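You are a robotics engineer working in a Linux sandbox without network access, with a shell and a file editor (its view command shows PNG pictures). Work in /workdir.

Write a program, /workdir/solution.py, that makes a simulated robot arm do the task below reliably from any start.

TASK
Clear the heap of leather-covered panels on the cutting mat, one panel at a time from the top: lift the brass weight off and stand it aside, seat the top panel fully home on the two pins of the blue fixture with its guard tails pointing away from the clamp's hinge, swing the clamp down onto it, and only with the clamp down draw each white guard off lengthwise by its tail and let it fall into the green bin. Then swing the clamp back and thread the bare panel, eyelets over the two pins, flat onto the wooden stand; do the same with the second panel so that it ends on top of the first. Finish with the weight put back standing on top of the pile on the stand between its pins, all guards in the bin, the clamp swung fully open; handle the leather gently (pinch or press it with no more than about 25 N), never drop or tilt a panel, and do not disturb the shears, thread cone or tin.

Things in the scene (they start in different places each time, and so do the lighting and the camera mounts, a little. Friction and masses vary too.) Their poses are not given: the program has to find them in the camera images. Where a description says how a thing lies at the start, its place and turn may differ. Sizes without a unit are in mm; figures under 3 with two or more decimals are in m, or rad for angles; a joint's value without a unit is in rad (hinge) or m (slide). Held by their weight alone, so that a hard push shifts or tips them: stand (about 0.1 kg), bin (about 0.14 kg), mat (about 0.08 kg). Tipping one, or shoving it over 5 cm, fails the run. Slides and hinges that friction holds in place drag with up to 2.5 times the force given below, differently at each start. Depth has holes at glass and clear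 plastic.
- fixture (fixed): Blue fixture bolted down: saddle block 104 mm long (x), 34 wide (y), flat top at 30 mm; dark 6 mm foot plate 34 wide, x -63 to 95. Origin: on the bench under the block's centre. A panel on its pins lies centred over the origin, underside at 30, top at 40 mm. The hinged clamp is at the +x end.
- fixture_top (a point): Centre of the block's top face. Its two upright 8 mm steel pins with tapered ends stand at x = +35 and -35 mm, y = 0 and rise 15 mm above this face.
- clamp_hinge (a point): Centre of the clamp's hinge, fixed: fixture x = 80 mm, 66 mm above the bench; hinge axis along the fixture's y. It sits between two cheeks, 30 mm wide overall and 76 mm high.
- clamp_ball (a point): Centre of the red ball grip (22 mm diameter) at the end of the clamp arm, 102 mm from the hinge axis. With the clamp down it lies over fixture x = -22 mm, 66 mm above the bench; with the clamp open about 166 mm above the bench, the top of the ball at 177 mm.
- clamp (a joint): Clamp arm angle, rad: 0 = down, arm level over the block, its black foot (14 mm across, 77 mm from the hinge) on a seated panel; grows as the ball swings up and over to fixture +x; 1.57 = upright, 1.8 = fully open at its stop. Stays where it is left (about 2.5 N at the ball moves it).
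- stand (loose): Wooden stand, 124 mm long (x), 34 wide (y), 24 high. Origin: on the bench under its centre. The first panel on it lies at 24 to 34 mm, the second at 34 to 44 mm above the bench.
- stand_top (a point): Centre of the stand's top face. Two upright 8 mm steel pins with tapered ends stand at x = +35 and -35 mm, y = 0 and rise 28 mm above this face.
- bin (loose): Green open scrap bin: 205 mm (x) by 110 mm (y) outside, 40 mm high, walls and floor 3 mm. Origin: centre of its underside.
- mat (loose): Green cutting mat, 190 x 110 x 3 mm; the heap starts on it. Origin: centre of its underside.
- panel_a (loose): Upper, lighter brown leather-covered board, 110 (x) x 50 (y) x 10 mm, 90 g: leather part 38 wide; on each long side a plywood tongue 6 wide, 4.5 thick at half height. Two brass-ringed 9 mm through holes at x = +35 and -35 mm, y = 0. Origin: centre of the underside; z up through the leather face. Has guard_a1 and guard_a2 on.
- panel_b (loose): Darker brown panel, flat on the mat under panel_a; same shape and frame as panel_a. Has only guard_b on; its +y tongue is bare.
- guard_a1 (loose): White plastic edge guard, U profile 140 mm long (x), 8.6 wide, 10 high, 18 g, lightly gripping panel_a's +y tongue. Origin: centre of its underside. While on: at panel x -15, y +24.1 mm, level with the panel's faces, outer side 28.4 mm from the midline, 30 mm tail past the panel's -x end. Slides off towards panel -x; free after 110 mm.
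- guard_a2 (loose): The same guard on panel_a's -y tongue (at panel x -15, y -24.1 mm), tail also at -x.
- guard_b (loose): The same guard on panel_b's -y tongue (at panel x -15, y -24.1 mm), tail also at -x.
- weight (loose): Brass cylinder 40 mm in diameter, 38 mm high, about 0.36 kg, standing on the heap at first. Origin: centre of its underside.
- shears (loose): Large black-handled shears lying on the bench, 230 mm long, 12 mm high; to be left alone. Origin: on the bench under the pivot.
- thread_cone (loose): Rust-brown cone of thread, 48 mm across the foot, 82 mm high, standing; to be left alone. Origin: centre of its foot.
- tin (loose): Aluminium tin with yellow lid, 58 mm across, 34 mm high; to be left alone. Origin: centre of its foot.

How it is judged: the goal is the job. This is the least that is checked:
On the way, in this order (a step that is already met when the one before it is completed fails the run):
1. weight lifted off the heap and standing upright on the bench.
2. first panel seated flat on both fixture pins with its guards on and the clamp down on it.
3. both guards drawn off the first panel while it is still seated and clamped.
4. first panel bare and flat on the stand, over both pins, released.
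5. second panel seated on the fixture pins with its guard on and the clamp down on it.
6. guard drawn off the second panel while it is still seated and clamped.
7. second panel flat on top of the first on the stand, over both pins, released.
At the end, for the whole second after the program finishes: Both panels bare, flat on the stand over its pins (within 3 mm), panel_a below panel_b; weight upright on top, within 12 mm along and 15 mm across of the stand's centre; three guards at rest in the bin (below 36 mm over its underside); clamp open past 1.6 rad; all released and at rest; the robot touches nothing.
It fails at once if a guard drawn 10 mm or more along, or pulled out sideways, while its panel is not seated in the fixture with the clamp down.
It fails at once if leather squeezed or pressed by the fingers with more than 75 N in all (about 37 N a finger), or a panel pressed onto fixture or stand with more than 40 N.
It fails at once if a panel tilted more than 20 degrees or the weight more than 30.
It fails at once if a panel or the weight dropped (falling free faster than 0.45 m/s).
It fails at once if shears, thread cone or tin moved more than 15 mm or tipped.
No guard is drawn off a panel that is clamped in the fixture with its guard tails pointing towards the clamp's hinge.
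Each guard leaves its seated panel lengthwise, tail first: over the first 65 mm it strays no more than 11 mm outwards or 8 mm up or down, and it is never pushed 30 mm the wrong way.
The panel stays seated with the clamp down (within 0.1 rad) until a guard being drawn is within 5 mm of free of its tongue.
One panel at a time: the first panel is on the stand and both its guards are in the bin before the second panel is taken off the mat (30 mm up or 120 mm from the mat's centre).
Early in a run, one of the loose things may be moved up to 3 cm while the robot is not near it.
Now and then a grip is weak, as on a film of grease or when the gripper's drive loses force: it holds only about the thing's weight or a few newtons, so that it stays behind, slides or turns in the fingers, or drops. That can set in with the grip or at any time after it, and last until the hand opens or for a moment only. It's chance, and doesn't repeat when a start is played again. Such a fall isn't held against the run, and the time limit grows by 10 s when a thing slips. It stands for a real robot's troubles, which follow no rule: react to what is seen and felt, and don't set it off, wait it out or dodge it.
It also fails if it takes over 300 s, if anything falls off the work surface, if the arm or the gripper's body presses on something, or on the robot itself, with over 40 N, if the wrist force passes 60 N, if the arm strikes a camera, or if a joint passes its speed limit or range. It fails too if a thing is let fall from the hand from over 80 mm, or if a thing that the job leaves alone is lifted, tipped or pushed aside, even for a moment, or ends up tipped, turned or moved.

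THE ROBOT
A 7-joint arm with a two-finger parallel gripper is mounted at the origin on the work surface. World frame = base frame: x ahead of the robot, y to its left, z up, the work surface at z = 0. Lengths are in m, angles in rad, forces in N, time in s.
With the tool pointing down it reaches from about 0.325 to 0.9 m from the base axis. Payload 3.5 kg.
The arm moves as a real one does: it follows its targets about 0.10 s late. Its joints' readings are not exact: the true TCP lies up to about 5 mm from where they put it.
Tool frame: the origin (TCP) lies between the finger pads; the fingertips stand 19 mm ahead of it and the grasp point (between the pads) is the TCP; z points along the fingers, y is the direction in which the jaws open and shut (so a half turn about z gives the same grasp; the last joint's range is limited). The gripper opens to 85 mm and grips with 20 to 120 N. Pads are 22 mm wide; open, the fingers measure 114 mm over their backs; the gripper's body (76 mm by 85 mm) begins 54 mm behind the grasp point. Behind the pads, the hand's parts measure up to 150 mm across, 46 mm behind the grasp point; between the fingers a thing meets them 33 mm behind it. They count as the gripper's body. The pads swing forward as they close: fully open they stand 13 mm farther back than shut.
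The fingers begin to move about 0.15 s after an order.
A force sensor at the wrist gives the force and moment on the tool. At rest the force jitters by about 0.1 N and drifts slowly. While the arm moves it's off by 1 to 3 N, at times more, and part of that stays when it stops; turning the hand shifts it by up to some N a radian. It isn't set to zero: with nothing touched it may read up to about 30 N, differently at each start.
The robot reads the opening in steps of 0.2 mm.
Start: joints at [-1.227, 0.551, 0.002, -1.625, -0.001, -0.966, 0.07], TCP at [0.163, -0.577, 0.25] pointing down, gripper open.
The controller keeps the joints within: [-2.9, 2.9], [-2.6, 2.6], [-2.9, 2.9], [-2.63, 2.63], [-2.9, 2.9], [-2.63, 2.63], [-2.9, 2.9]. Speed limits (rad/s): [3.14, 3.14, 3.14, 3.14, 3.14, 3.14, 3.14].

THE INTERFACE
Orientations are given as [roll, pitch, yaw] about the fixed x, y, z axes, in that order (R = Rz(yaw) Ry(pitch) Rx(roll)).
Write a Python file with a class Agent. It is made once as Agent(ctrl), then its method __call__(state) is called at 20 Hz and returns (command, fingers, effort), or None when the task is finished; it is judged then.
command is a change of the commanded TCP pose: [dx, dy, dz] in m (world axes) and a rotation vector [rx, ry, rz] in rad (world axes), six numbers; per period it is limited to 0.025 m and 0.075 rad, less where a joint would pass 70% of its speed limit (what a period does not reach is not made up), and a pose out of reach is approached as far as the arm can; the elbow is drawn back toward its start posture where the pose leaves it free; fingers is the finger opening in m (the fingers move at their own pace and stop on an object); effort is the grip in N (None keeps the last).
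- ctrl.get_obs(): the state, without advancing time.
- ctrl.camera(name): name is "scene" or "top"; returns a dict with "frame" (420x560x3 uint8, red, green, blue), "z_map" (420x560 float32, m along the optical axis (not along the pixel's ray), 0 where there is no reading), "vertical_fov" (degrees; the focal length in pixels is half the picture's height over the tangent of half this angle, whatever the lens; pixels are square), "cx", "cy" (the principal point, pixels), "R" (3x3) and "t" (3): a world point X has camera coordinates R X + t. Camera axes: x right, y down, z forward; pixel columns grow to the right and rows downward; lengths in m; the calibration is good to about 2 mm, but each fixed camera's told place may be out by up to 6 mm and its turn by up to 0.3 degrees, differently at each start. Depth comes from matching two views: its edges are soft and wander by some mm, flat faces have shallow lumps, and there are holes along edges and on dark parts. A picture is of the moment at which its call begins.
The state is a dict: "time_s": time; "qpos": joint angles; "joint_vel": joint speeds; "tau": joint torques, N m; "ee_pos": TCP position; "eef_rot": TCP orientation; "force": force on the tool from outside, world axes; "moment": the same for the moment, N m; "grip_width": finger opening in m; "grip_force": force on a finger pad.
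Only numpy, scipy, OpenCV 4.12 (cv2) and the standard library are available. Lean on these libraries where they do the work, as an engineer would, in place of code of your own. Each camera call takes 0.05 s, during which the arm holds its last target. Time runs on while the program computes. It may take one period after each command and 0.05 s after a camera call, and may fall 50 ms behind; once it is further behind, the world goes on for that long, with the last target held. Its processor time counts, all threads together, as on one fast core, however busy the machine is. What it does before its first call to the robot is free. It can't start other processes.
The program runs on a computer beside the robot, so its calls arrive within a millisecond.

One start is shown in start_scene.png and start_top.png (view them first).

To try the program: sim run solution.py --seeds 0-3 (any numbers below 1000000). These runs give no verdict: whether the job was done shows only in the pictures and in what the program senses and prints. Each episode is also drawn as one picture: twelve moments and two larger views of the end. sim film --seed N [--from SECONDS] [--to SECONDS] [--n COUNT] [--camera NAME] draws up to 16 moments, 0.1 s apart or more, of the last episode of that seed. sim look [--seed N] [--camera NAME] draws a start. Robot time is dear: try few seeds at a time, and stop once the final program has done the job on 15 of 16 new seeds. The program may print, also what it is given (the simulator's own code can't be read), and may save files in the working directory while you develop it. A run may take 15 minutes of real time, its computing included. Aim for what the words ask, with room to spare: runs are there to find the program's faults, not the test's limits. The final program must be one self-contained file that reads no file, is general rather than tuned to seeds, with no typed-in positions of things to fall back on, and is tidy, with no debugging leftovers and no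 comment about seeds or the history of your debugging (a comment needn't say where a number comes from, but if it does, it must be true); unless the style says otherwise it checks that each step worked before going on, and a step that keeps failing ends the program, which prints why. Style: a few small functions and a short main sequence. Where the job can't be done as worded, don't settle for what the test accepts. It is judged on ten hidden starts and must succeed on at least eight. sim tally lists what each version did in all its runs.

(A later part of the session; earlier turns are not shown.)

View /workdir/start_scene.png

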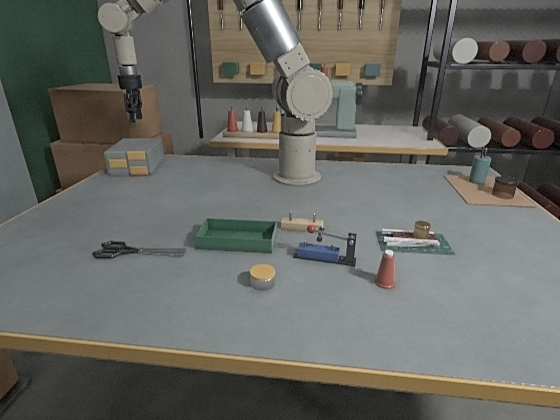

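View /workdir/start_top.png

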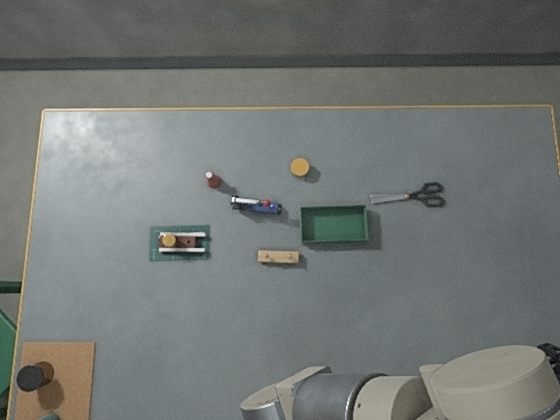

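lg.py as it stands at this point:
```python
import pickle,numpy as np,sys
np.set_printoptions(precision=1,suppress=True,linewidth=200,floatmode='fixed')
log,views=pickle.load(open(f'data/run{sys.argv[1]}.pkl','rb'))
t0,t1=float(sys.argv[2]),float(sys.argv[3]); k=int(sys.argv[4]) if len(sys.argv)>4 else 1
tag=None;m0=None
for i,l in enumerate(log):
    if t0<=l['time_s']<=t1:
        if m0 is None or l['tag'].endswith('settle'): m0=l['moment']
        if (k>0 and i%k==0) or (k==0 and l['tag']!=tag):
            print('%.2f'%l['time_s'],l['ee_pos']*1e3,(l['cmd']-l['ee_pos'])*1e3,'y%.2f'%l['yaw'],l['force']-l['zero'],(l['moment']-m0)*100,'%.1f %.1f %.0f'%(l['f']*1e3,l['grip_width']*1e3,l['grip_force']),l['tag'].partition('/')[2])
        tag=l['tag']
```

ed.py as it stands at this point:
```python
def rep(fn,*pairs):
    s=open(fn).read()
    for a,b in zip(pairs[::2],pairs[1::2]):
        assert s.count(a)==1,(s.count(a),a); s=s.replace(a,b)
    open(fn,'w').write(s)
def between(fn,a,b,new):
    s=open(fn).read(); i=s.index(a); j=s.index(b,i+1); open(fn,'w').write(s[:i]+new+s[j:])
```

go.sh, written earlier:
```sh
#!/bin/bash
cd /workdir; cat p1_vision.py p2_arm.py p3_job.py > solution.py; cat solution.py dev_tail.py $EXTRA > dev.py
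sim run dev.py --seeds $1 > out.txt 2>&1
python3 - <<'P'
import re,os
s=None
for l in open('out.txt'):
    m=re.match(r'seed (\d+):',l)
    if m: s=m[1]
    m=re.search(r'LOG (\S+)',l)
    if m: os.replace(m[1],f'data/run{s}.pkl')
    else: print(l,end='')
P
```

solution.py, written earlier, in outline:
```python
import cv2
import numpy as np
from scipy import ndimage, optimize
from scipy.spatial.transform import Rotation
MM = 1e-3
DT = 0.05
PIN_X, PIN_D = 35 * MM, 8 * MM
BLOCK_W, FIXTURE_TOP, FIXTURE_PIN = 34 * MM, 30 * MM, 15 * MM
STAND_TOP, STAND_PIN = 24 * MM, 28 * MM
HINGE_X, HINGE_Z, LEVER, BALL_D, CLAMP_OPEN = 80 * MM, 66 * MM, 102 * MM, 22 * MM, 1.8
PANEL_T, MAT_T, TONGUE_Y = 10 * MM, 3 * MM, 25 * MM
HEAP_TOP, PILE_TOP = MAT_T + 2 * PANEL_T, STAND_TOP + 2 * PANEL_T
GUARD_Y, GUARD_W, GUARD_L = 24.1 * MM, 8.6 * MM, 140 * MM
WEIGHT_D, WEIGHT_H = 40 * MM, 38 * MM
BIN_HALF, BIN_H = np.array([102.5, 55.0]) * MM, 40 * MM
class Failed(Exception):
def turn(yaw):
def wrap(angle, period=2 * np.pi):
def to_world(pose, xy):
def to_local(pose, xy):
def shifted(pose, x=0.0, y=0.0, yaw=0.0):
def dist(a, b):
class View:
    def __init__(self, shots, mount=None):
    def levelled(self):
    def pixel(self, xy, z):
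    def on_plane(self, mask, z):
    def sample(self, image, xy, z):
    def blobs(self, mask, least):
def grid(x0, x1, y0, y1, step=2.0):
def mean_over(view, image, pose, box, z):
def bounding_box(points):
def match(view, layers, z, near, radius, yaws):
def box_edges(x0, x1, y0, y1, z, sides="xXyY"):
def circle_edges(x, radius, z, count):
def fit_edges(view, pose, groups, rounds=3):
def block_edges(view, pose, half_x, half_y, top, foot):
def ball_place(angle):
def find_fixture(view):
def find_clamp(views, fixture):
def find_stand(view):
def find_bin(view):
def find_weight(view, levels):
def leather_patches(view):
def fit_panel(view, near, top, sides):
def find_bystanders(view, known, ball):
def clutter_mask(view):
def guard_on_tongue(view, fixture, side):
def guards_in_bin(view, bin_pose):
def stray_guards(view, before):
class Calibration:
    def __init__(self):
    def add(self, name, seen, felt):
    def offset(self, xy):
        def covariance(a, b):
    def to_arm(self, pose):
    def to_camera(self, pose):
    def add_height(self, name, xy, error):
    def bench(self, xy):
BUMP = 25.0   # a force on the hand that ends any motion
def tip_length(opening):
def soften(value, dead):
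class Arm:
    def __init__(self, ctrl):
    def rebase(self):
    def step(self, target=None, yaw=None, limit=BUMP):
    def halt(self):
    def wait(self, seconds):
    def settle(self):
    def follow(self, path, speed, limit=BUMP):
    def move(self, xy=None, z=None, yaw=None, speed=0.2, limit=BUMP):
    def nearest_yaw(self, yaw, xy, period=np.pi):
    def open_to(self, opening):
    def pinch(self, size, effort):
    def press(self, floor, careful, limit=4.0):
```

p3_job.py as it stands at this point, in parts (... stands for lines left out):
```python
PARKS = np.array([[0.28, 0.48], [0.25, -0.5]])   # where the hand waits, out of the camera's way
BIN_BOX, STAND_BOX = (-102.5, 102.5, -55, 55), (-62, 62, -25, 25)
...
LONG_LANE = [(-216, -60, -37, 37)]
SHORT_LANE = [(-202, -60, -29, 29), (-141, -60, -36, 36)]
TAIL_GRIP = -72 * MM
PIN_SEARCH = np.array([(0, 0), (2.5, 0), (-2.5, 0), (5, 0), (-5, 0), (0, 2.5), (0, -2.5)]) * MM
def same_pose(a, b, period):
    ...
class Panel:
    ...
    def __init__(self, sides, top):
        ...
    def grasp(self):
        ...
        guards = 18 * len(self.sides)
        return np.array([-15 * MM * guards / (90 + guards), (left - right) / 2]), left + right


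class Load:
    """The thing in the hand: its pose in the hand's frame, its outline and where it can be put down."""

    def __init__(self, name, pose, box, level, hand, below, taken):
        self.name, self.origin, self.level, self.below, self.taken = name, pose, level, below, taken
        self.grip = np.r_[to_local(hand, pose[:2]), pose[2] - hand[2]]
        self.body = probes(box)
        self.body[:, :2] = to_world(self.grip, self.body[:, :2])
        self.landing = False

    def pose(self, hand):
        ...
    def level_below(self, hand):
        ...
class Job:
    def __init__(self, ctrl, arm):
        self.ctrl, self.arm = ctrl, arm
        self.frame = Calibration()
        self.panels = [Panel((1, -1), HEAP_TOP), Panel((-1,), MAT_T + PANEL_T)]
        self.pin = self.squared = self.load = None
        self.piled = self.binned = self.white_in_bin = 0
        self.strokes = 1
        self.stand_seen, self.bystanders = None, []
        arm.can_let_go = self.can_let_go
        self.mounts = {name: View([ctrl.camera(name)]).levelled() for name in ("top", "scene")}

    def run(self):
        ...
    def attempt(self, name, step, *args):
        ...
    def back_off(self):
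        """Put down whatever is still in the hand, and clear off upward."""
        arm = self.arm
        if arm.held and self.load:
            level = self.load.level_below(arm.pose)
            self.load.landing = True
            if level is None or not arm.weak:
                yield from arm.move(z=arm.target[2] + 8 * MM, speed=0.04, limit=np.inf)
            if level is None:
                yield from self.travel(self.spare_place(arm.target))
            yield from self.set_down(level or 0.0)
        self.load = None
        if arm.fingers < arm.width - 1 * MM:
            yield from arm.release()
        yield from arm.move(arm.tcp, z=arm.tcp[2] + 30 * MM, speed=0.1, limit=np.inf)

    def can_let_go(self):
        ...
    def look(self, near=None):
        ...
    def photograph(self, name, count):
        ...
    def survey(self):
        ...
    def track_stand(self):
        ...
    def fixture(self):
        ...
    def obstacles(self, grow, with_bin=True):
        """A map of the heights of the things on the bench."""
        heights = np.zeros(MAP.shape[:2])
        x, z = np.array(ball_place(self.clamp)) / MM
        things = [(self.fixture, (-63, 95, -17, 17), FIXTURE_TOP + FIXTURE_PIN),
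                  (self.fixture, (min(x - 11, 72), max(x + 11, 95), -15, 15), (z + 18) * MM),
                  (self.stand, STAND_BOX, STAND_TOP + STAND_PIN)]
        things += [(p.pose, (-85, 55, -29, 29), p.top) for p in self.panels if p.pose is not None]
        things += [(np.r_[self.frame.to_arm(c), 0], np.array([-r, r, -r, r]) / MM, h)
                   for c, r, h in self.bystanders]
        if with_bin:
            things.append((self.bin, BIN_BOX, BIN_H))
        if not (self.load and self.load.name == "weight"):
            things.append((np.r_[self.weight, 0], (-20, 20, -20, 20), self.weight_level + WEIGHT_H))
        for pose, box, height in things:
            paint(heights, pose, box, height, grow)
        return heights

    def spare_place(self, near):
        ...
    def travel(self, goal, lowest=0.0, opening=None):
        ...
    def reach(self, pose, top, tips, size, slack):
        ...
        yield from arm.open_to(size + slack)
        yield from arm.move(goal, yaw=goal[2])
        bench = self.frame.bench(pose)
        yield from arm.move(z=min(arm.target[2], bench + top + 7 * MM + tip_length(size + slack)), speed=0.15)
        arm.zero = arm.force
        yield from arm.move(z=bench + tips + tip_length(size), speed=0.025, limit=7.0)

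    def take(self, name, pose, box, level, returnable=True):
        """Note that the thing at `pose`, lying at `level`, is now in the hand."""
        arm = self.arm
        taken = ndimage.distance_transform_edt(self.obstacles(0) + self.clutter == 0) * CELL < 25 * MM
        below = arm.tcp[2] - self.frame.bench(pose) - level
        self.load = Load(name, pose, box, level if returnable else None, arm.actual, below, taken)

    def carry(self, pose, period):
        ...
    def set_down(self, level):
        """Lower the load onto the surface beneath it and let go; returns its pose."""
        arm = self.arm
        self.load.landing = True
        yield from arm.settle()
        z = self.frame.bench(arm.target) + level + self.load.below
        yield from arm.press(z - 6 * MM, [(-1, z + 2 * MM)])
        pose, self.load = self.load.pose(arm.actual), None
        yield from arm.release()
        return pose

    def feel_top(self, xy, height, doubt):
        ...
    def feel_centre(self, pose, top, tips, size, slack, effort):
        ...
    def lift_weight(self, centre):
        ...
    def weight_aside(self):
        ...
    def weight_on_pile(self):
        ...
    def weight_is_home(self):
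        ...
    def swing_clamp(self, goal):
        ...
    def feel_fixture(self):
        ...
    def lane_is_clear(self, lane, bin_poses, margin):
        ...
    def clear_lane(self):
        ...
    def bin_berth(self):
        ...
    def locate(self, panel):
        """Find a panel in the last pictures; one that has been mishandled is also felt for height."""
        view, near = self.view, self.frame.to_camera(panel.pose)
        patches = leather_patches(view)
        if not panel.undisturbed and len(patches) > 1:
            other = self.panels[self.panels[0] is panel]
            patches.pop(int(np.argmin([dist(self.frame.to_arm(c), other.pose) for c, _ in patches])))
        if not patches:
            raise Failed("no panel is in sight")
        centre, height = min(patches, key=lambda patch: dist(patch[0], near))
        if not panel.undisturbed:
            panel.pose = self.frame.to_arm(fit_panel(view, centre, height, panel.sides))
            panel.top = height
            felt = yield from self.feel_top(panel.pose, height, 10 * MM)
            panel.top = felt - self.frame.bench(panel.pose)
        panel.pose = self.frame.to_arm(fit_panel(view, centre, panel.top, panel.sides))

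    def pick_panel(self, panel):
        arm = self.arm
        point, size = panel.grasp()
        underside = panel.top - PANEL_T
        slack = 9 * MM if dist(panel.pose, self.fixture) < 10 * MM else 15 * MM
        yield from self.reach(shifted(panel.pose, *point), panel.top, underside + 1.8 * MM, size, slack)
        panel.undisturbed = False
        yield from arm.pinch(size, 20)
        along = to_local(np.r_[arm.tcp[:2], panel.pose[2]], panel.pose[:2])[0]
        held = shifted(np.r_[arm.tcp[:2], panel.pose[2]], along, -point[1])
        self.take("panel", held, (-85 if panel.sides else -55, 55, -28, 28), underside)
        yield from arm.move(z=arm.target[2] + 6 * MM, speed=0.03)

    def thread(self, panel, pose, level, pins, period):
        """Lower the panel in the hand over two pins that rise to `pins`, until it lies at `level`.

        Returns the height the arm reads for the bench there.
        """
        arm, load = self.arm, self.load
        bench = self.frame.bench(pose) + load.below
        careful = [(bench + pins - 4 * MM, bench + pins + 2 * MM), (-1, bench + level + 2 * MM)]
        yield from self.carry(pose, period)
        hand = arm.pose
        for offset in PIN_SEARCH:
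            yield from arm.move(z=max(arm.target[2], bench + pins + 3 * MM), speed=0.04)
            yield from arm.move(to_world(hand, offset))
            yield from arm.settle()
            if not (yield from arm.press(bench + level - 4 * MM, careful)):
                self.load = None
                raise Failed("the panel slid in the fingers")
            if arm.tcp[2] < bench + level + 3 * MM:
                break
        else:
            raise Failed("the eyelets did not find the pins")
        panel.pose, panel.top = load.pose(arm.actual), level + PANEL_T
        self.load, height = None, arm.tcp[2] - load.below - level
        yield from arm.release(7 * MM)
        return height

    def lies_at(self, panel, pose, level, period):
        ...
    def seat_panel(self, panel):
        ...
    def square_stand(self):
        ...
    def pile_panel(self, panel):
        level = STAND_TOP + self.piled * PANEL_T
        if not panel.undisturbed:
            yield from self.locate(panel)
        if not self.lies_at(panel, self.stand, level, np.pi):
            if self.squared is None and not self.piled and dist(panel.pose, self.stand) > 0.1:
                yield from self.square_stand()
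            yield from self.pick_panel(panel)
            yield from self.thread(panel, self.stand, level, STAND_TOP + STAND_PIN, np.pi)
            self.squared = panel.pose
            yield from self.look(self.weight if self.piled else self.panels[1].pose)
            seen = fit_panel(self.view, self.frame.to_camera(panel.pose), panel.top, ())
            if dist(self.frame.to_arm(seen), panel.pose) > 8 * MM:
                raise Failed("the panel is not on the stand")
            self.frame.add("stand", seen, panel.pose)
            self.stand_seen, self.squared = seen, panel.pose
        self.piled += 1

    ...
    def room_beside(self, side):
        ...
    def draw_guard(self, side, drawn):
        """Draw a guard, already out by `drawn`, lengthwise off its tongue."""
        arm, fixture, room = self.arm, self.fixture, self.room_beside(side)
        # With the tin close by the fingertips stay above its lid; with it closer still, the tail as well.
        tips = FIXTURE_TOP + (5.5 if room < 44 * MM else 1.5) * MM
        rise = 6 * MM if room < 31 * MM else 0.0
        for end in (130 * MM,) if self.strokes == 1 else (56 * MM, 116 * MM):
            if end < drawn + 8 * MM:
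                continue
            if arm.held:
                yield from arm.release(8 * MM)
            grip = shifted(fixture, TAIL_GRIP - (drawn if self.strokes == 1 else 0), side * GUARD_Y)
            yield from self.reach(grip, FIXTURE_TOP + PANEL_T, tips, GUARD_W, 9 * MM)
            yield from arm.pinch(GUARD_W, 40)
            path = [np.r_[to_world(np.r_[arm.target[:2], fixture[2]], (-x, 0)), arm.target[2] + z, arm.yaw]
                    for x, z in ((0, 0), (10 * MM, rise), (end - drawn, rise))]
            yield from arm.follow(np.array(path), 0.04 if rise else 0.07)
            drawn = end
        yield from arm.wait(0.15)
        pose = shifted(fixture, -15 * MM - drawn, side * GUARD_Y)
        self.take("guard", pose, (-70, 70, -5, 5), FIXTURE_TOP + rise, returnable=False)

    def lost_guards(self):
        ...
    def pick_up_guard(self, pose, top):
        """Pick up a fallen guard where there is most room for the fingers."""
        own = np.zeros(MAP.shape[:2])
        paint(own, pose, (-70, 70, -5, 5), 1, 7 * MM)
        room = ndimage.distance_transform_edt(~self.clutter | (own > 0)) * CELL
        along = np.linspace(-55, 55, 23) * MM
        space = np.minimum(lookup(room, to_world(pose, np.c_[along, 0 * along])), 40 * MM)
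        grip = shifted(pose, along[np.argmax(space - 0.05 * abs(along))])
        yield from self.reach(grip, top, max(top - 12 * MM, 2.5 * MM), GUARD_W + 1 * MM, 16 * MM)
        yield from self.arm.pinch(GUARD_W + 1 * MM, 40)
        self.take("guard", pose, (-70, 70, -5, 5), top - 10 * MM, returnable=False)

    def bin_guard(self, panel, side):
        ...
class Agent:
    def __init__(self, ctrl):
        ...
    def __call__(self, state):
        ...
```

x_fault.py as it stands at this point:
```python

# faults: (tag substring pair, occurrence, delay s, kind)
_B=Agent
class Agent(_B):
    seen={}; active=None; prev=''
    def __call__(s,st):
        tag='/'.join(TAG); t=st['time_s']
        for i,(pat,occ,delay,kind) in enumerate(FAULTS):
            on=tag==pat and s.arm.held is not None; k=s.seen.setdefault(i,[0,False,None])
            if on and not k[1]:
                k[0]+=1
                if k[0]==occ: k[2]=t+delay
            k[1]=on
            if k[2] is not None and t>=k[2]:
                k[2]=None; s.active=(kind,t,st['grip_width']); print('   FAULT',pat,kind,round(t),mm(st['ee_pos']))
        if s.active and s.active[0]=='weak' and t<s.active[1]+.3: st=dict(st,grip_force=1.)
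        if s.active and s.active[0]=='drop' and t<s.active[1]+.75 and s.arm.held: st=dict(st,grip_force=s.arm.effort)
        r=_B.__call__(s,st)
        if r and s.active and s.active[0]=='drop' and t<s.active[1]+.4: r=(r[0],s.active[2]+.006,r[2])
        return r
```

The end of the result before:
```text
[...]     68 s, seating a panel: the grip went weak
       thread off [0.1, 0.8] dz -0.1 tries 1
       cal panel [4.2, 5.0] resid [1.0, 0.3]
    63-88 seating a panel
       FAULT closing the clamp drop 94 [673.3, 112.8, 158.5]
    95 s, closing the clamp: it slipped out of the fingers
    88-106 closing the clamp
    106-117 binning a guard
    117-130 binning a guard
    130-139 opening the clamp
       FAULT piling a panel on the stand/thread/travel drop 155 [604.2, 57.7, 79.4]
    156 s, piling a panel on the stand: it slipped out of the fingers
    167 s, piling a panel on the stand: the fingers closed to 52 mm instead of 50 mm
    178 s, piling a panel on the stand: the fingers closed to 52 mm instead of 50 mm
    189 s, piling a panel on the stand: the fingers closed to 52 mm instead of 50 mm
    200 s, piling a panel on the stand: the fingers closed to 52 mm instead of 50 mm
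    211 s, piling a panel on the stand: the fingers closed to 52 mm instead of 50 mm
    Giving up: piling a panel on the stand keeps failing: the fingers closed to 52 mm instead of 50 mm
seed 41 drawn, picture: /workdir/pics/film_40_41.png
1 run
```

```bash
cd /workdir; python3 - <<'E'
from solution import *
import pickle
r=[]
for seed,k,sl in ((124,4,np.s_[170:270,110:260]),(41,-2,np.s_[160:260,190:340])):
    log,views=pickle.load(open(f'data/run{seed}.pkl','rb')); v=View(views[k][0])
    im=cv2.resize(views[k][0][0]['frame'][sl][...,::-1],None,fx=6,fy=6,interpolation=cv2.INTER_CUBIC)
    sc=cv2.resize(views[k+1][0][0]['frame'][190:290,(340 if seed==124 else 250):][:,:150,::-1],None,fx=6,fy=6,interpolation=cv2.INTER_CUBIC); r.append(np.hstack([im,sc]))
cv2.imwrite('a.png',np.vstack(r))
E
python3 lg.py 41 16.6 19 3 | cut -c1-150;python3 lg.py 41 152 167.5 0 | cut -c1-170; python3 lg.py 41 165.8 167 2 | cut -c1-150
```

View /workdir/a.png

```text
16.67 [453.2 363.8  54.5] [-0.0  0.0 -0.0] y-1.42 [-0.0  0.0  0.1] [ 0.5 -0.2  0.5] 45.1 50.2 0 pinch
16.82 [453.6 363.9  54.7] [-0.5 -0.1 -0.2] y-1.42 [0.8 0.3 0.1] [  1.1 -11.5   0.3] 46.4 46.4 0 pinch
16.97 [454.2 364.1  54.9] [ 1.1  0.1 -0.5] y-1.42 [2.2 0.5 1.1] [  8.9 -41.0   0.2] 46.4 42.6 1 pinch
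17.12 [454.5 363.9  54.1] [1.8 0.4 0.3] y-1.42 [-0.5 -0.0  0.0] [0.1 0.7 1.1] 45.1 46.4 0 pinch
17.27 [456.2 364.0  54.3] [0.1 0.4 0.2] y-1.42 [0.1 0.2 0.1] [-0.6 -0.9  0.1] 41.2 46.4 0 pinch
17.42 [456.3 364.4  54.6] [ 0.0 -0.1 -0.1] y-1.42 [-0.2 -0.1  0.1] [-0.1  0.1  0.6] 37.3 42.6 0 pinch
17.57 [455.9 364.3  54.7] [ 0.3  0.0 -0.2] y-1.42 [-1.0  0.2  0.2] [ 7.9 13.6  1.4] 33.4 39.2 24 pinch
17.72 [456.0 364.4  54.8] [-0.1 -0.1 -0.3] y-1.42 [-1.5  0.3  3.2] [-0.9 29.5 -1.3] 33.0 38.8 35 pinch
17.87 [456.1 364.3  54.4] [-0.2 -0.0  1.2] y-1.42 [-0.1  0.0 -0.7] [0.0 0.0 0.0] 33.0 39.5 10 set_down/settle
18.02 [456.2 364.3  55.6] [-0.3 -0.0 -0.0] y-1.42 [-0.2  0.1 -0.1] [0.0 0.0 0.0] 33.0 39.5 3 set_down/settle
18.17 [456.2 364.3  55.8] [-0.3 -0.0 -0.7] y-1.42 [0.2 0.0 0.9] [ 0.7  0.7 -1.1] 33.0 39.3 9 set_down/press
18.32 [456.2 364.3  55.2] [-0.3 -0.0 -0.7] y-1.42 [0.2 0.2 0.8] [ 1.4 -4.4 -1.0] 33.0 39.3 10 set_down/press
18.47 [456.2 364.3  54.5] [-0.3 -0.0 -0.6] y-1.42 [0.6 0.0 0.9] [ 2.1 -9.5 -0.6] 33.0 39.3 10 set_down/press
18.62 [456.2 364.3  53.9] [-0.3 -0.0 -0.7] y-1.42 [0.7 0.2 0.9] [  2.4 -13.8  -0.5] 33.0 39.3 10 set_down/press
18.77 [456.2 364.3  53.3] [-0.3 -0.0 -0.6] y-1.42 [1.0 0.2 1.1] [  3.7 -18.8  -0.5] 33.0 39.3 10 set_down/press
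18.92 [456.1 364.3  52.8] [-0.2 -0.1 -0.6] y-1.42 [1.3 0.1 1.0] [  4.3 -22.2  -0.4] 33.0 39.3 10 set_down/press
152.04 [679.0  78.7  57.6] [-0.2  0.2 -3.7] y-1.46 [0.0 0.6 0.4] [0.0 0.0 0.0] 59.0 59.0 0 pick_panel/reach
152.44 [678.7  78.9  48.1] [ 0.1  0.0 -0.9] y-1.46 [0.2 0.5 0.3] [0.0 0.0 0.0] 59.0 59.0 0 pick_panel/pinch/settle
152.89 [678.8  78.8  47.2] [-0.0  0.1 -0.0] y-1.46 [-0.1 -0.1 -0.1] [ 0.1 -0.0 -0.5] 57.7 59.0 0 pick_panel/pinch
153.59 [678.3  78.7  47.5] [ 0.1  0.1 -0.1] y-1.46 [-2.2 -0.2  3.5] [-1.7 51.9  5.9] 43.0 49.3 21 pick_panel
153.99 [678.3  78.6  52.3] [0.0 0.2 1.6] y-1.46 [-1.9 -1.2 -1.9] [-21.1  34.1   6.1] 43.0 49.1 21 thread/travel
155.29 [542.6  40.4  80.1] [-2.1 -0.3 -1.6] y-1.54 [-1.1 -0.6 -0.0] [0.0 0.0 0.0] 43.0 55.0 20 thread/settle
155.59 [541.1  40.2  78.9] [-0.6 -0.2  0.2] y-1.54 [-0.1 -0.2 -0.2] [-0.8 -0.8 -0.1] 43.0 43.4 20 
156.09 [541.8  40.2 106.9] [-0.7  0.0  2.4] y-1.54 [ 0.6 -0.4  0.6] [-0.9  0.8 -0.5] 43.0 43.0 0 look/travel
158.54 [279.7 478.2 205.9] [0.3 1.8 0.8] y-1.26 [-0.3  0.1  0.1] [ 5.2  3.3 -0.4] 43.0 43.0 0 look
158.89 [280.6 479.3 206.9] [-0.5  0.5 -0.3] y-1.26 [-0.1 -0.2  0.0] [1.1 1.9 0.6] 0.0 43.0 0 feel_top/travel
160.15 [463.8 361.5  96.1] [1.0 2.2 0.9] y-1.07 [ 1.0 -0.9 -0.3] [-2.2 -2.0  0.9] 0.0 0.0 0 feel_top
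160.95 [464.2 363.4  42.6] [ 0.6  0.3 -1.2] y-1.07 [-0.4 -0.4 -0.9] [0.0 0.0 0.0] 0.0 0.0 0 feel_top/settle
161.20 [464.4 363.3  41.2] [ 0.4  0.4 -0.1] y-1.07 [-0.0 -0.2 -0.2] [ 0.2  1.4 -0.1] 0.0 0.0 0 feel_top/press
162.95 [464.9 363.7  31.4] [-0.3 -0.0  0.7] y-1.07 [-1.5 -0.3  7.1] [-5.9 31.4 -0.2] 0.0 -0.0 4 feel_top
163.20 [463.8 363.1  37.9] [0.8 0.6 5.5] y-1.07 [-0.1  0.5  0.2] [-1.2  2.8 -0.1] 65.0 0.0 0 pick_panel/reach
165.07 [464.6 363.5  20.6] [ 0.2  0.2 -0.6] y-1.07 [ 0.5  0.1 -0.4] [0.0 0.0 0.0] 65.0 64.9 0 pick_panel/pinch/settle
165.32 [464.8 363.7  20.0] [0.0 0.0 0.1] y-1.07 [ 0.0 -0.1 -0.1] [-1.0  1.0  0.5] 63.7 64.9 0 pick_panel/pinch
166.52 [466.1 364.8  20.0] [ 0.1 -0.3  0.0] y-1.07 [-0.5  0.7  1.6] [13.0 14.9  2.2] 44.2 52.1 23 release
166.97 [466.4 364.4  20.0] [-0.3  0.4  0.6] y-1.07 [ 0.2 -0.2 -0.0] [-1.4  0.3  0.6] 64.1 63.6 0 
167.47 [467.1 364.9  48.4] [-0.7 -0.5  1.9] y-1.07 [-0.4 -0.2  0.2] [-1.3  0.9  0.4] 64.1 64.2 0 look/travel
165.82 [465.0 363.9  20.2] [-0.2 -0.2 -0.2] y-1.07 [-0.0 -0.1  0.0] [0.0 0.0 0.0] 50.7 56.0 0 pick_panel/pinch
165.92 [465.1 363.9  20.2] [-0.3 -0.2 -0.1] y-1.07 [ 0.1 -0.0  0.4] [ 3.1 -7.4 -0.0] 53.3 53.3 0 pick_panel/pinch
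166.02 [465.3 364.0  20.4] [ 0.3  0.1 -0.3] y-1.07 [-0.5  0.1  4.8] [ 4.3 10.7  0.2] 53.3 52.1 21 pick_panel/pinch
166.12 [465.2 364.0  20.1] [ 1.1  0.5 -0.1] y-1.07 [-0.1 -0.1 -0.1] [-0.0 -0.2  0.5] 53.3 53.3 0 pick_panel/pinch
166.22 [465.5 364.3  19.9] [0.7 0.2 0.2] y-1.07 [-0.7 -0.8  0.4] [-11.5  13.9   0.2] 50.7 53.3 0 pick_panel/pinch
166.32 [465.8 364.6  19.8] [ 0.4 -0.1  0.3] y-1.07 [-0.6 -0.5  0.2] [-7.6 12.2  0.0] 48.1 53.3 0 pick_panel/pinch
166.42 [466.1 364.8  20.0] [ 0.1 -0.3  0.0] y-1.07 [-0.7  0.2  2.7] [ 5.5 19.9  0.6] 45.5 52.1 23 pick_panel/pinch
166.52 [466.1 364.8  20.0] [ 0.1 -0.3  0.0] y-1.07 [-0.5  0.7  1.6] [13.7 14.1  2.0] 44.2 52.1 23 release
166.62 [466.2 364.7  20.0] [-0.0 -0.0 -0.0] y-1.07 [-0.6  0.8  1.4] [16.9 15.0  0.8] 44.2 52.1 23 release
166.72 [466.3 364.6  20.0] [-0.1  0.2 -0.0] y-1.07 [-0.5  0.7  0.3] [11.5 11.9 -0.0] 64.1 52.1 22 release
166.82 [466.4 364.5  20.0] [-0.2  0.3 -0.0] y-1.07 [-0.4  0.2  0.2] [ 6.4  8.5 -0.3] 64.1 52.1 22 release
166.92 [466.4 364.4  20.0] [-0.2  0.3  0.0] y-1.07 [ 0.1 -0.3  0.1] [-0.5 -1.5 -0.3] 64.1 58.1 0 release
```

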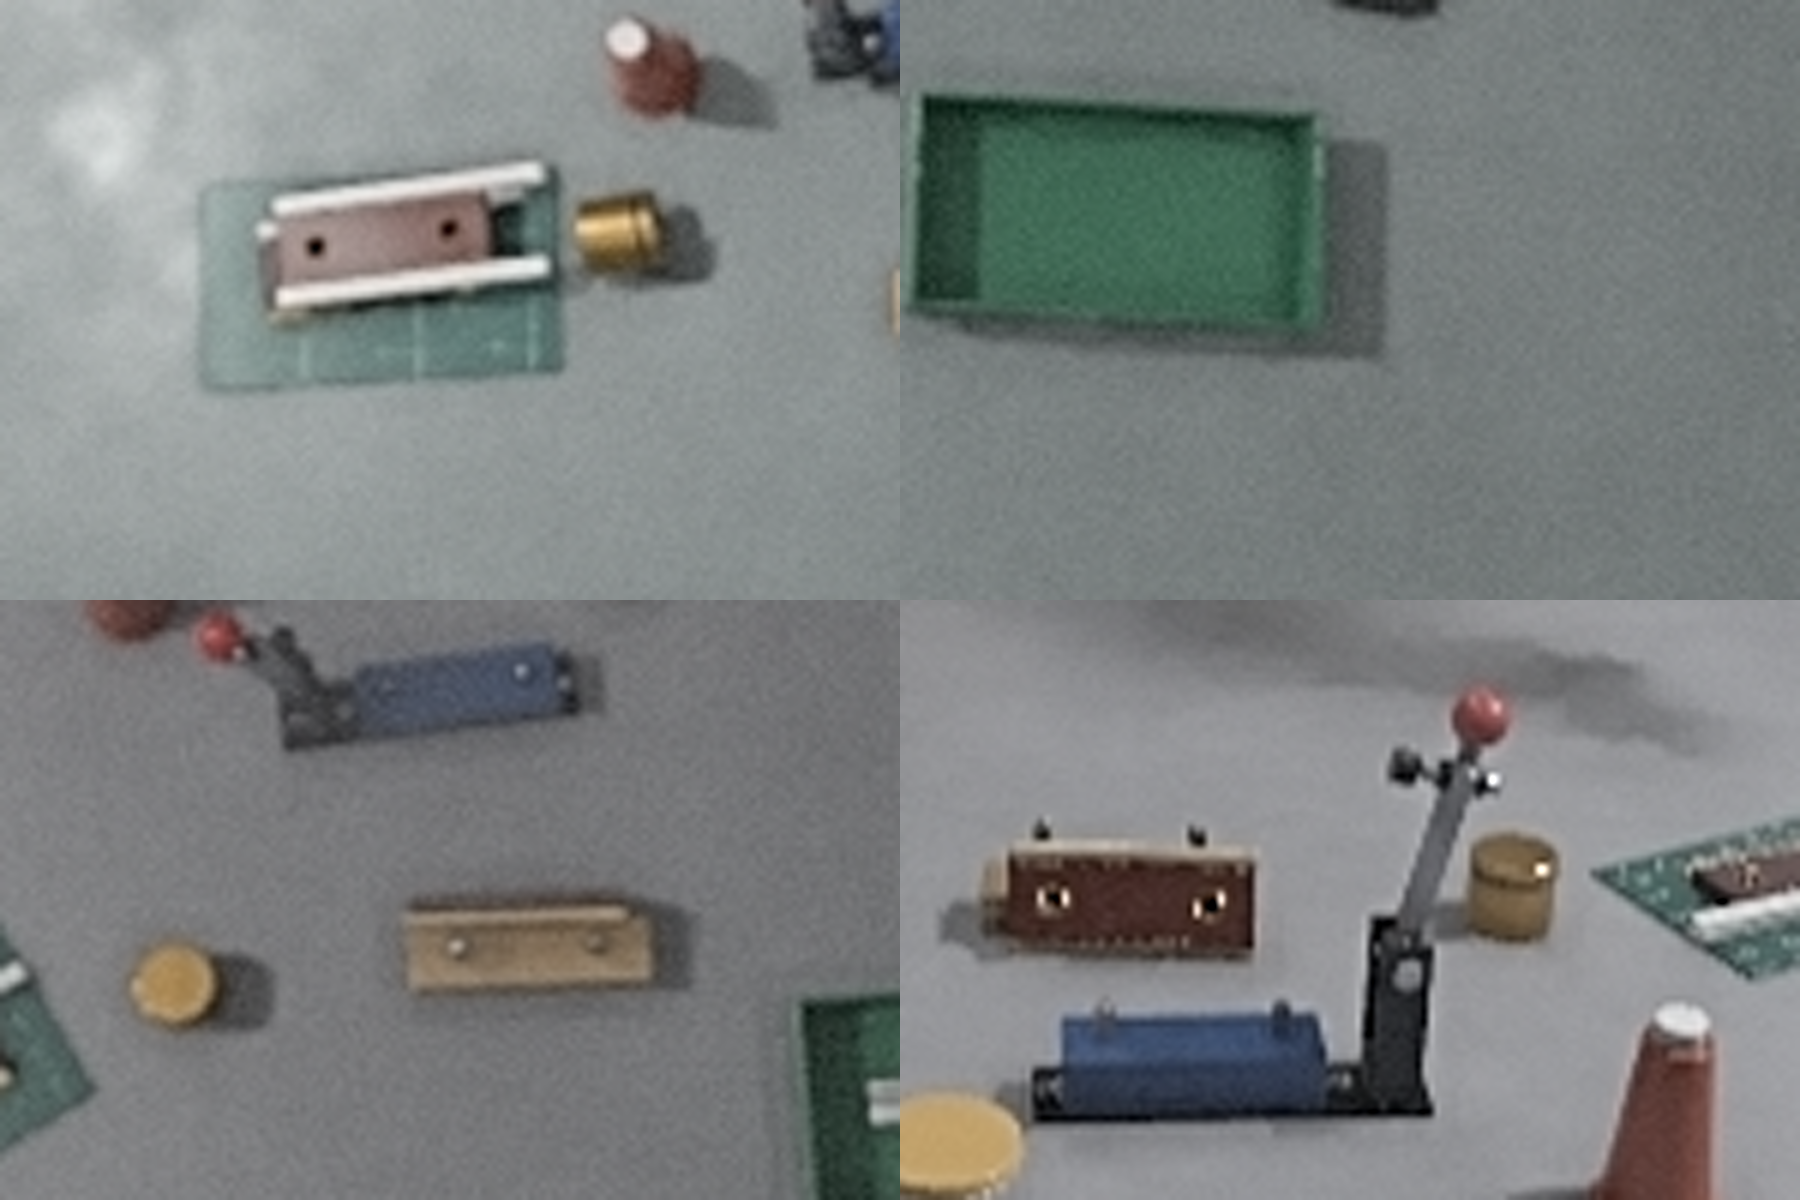

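```bash
cd /workdir; python3 - <<'E'
from ed import *
between('p3_job.py','        view, near = self.view, self.frame.to_camera(panel.pose)','        if not panel.undisturbed:\n            panel.pose','''        view, other = self.view, self.panels[self.panels[0] is panel]
        near, elsewhere = self.frame.to_camera(panel.pose), self.frame.to_camera(other.pose)
        together = dist(near, elsewhere) < 60 * MM
        patches = [(c, h) for c, h in leather_patches(view)
                   if dist(c, near) < 0.2 and (together or dist(c, elsewhere) > 60 * MM)]
        if not patches:
            raise Failed("the panel is not to be seen lying flat")
        centre, height = min(patches, key=lambda patch: dist(patch[0], near))
''')
rep('p3_job.py','''    def __init__(self, name, pose, box, level, hand, below, taken):
        self.name, self.origin, self.level, self.below, self.taken = name, pose, level, below, taken''','''    def __init__(self, thing, pose, box, level, hand, below, taken):
        self.thing, self.origin, self.level, self.below, self.taken = thing, pose, level, below, taken''',
'self.load.name == "weight"','self.load.thing == "weight"',
'def take(self, name, pose, box, level, returnable=True):','def take(self, thing, pose, box, level):',
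'''        self.load = Load(name, pose, box, level if returnable else None, arm.actual, below, taken)
''','''        self.load = Load(thing, pose, box, None if thing == "guard" else level, arm.actual, below, taken)

    def leave(self):
        """Note that the load is no longer in the hand; returns where it was left."""
        load, self.load = self.load, None
        pose = load.pose(self.arm.actual)
        if isinstance(load.thing, Panel):
            load.thing.pose = pose
        return pose
''',
'FIXTURE_TOP + rise, returnable=False)','FIXTURE_TOP + rise)','top - 10 * MM, returnable=False)','top - 10 * MM)',
'self.take("panel", held','self.take(panel, held',
'''        pose, self.load = self.load.pose(arm.actual), None
''','''        pose = self.leave()
''','''            yield from self.set_down(level or 0.0)
        self.load = None
''','''            yield from self.set_down(level or 0.0)
        if self.load:
            self.leave()
''','''                self.load = None
                raise Failed("the panel slid''','''                self.leave()
                raise Failed("the panel slid''',
'''        panel.pose, panel.top = load.pose(arm.actual), level + PANEL_T
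        self.load, height = None, arm.tcp[2] - load.below - level
''','''        self.leave()
        panel.top, height = level + PANEL_T, arm.tcp[2] - load.below - level
''','''            self.load = None
            yield from arm.release(8 * MM)''','''            self.leave()
            yield from arm.release(8 * MM)''')
rep('x_fault.py',"if k[2] is not None and t>=k[2]:","L=s.steps.gi_frame.f_locals['self'].load if s.steps.gi_frame else None\n            if k[2] is not None and t>=k[2] and s.arm.held and (L is None or kind=='weak' or (L.level_below(s.arm.actual)==0.0 and L.level_below(s.arm.pose)==0.0)):")
E
(echo "FAULTS=[('seating a panel/thread/travel',1,.5,'drop'),('binning a guard/travel',1,.5,'drop'),('binning a guard/draw_guard',2,.9,'drop')]"; cat x_fault.py) > x1.py
(echo "FAULTS=[('piling a panel on the stand/thread/travel',1,.5,'drop'),('putting the weight on the pile/travel',1,.8,'drop')]"; cat x_fault.py) > x2.py
EXTRA=x1.py ./go.sh 181; EXTRA=x2.py ./go.sh 118
```

```text
seed 181: ran (223.75 s, 1.65 s of it while the program computed)
  peaks (forces smoothed over 0.04 s; joint_speed as a share of its limit): {'wrist_N': 16.6, 'joint_speed': 0.45}
  printed:
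       cal weight [4.0, 6.6] resid [4.0, 6.6]
       cal weight aside [3.4, 7.6] resid [-0.6, 1.0]
    0-25 standing the weight aside
    25-33 opening the clamp
       cal fixture [6.0, 6.4] resid [2.6, -0.2]
    33-45 feeling for the fixture
    45-45 making room to draw the guards
       thread off [0.1, 0.0] dz -0.1 tries 1
       cal panel [4.3, 6.8] resid [0.2, -0.1]
    45-60 seating a panel
       FAULT seating a panel/thread/travel drop 65 [670.1, 226.0, 165.6]
    65 s, closing the clamp: it slipped out of the fingers
    60-77 closing the clamp
    77-88 binning a guard
       FAULT binning a guard/travel drop 92 [702.5, 44.2, 54.2]
    93 s, binning a guard: it slipped out of the fingers
       FAULT binning a guard/draw_guard drop 101 [702.6, 44.3, 54.2]
    101 s, binning a guard: it slipped out of the fingers
    88-118 binning a guard
    118-127 opening the clamp
       thread off [0.0, -0.1] dz -0.2 tries 1
       cal stand [5.2, 5.9] resid [0.5, -0.5]
    127-150 piling a panel on the stand
       thread off [-0.8, 0.5] dz -0.0 tries 1
       cal panel [5.0, 7.4] resid [0.8, 0.6]
    150-168 seating a panel
    168-176 closing the clamp
    176-189 binning a guard
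    189-198 opening the clamp
       thread off [0.0, -0.0] dz -0.3 tries 1
       cal stand [5.6, 6.2] resid [0.5, 0.1]
    198-211 piling a panel on the stand
    211-222 putting the weight on the pile
seed 181 drawn, picture: /workdir/pics/film_41_181.png
1 run
seed 118: ran (74.07 s, 6.42 s of it while the program computed)
  peaks (forces smoothed over 0.04 s; joint_speed as a share of its limit): {'wrist_N': 25.35, 'joint_speed': 0.47}
  printed:
       cal weight [0.9, 2.2] resid [0.9, 2.2]
    18 s, standing the weight aside: the weight stayed behind
       cal weight [1.2, 2.7] resid [0.3, 0.5]
       cal weight aside [2.6, 1.9] resid [1.4, -0.8]
    0-42 standing the weight aside
    42-50 opening the clamp
       cal fixture [2.2, 3.6] resid [-0.0, 1.1]
    50-61 feeling for the fixture
    61 s, making room to draw the guards: the bin is in the way of the guards
    63 s, making room to draw the guards: the bin is in the way of the guards
    65 s, making room to draw the guards: the bin is in the way of the guards
    67 s, making room to draw the guards: the bin is in the way of the guards
    69 s, making room to draw the guards: the bin is in the way of the guards
    71 s, making room to draw the guards: the bin is in the way of the guards
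    Giving up: making room to draw the guards keeps failing: the bin is in the way of the guards
seed 118 drawn, picture: /workdir/pics/film_42_118.png
1 run
```

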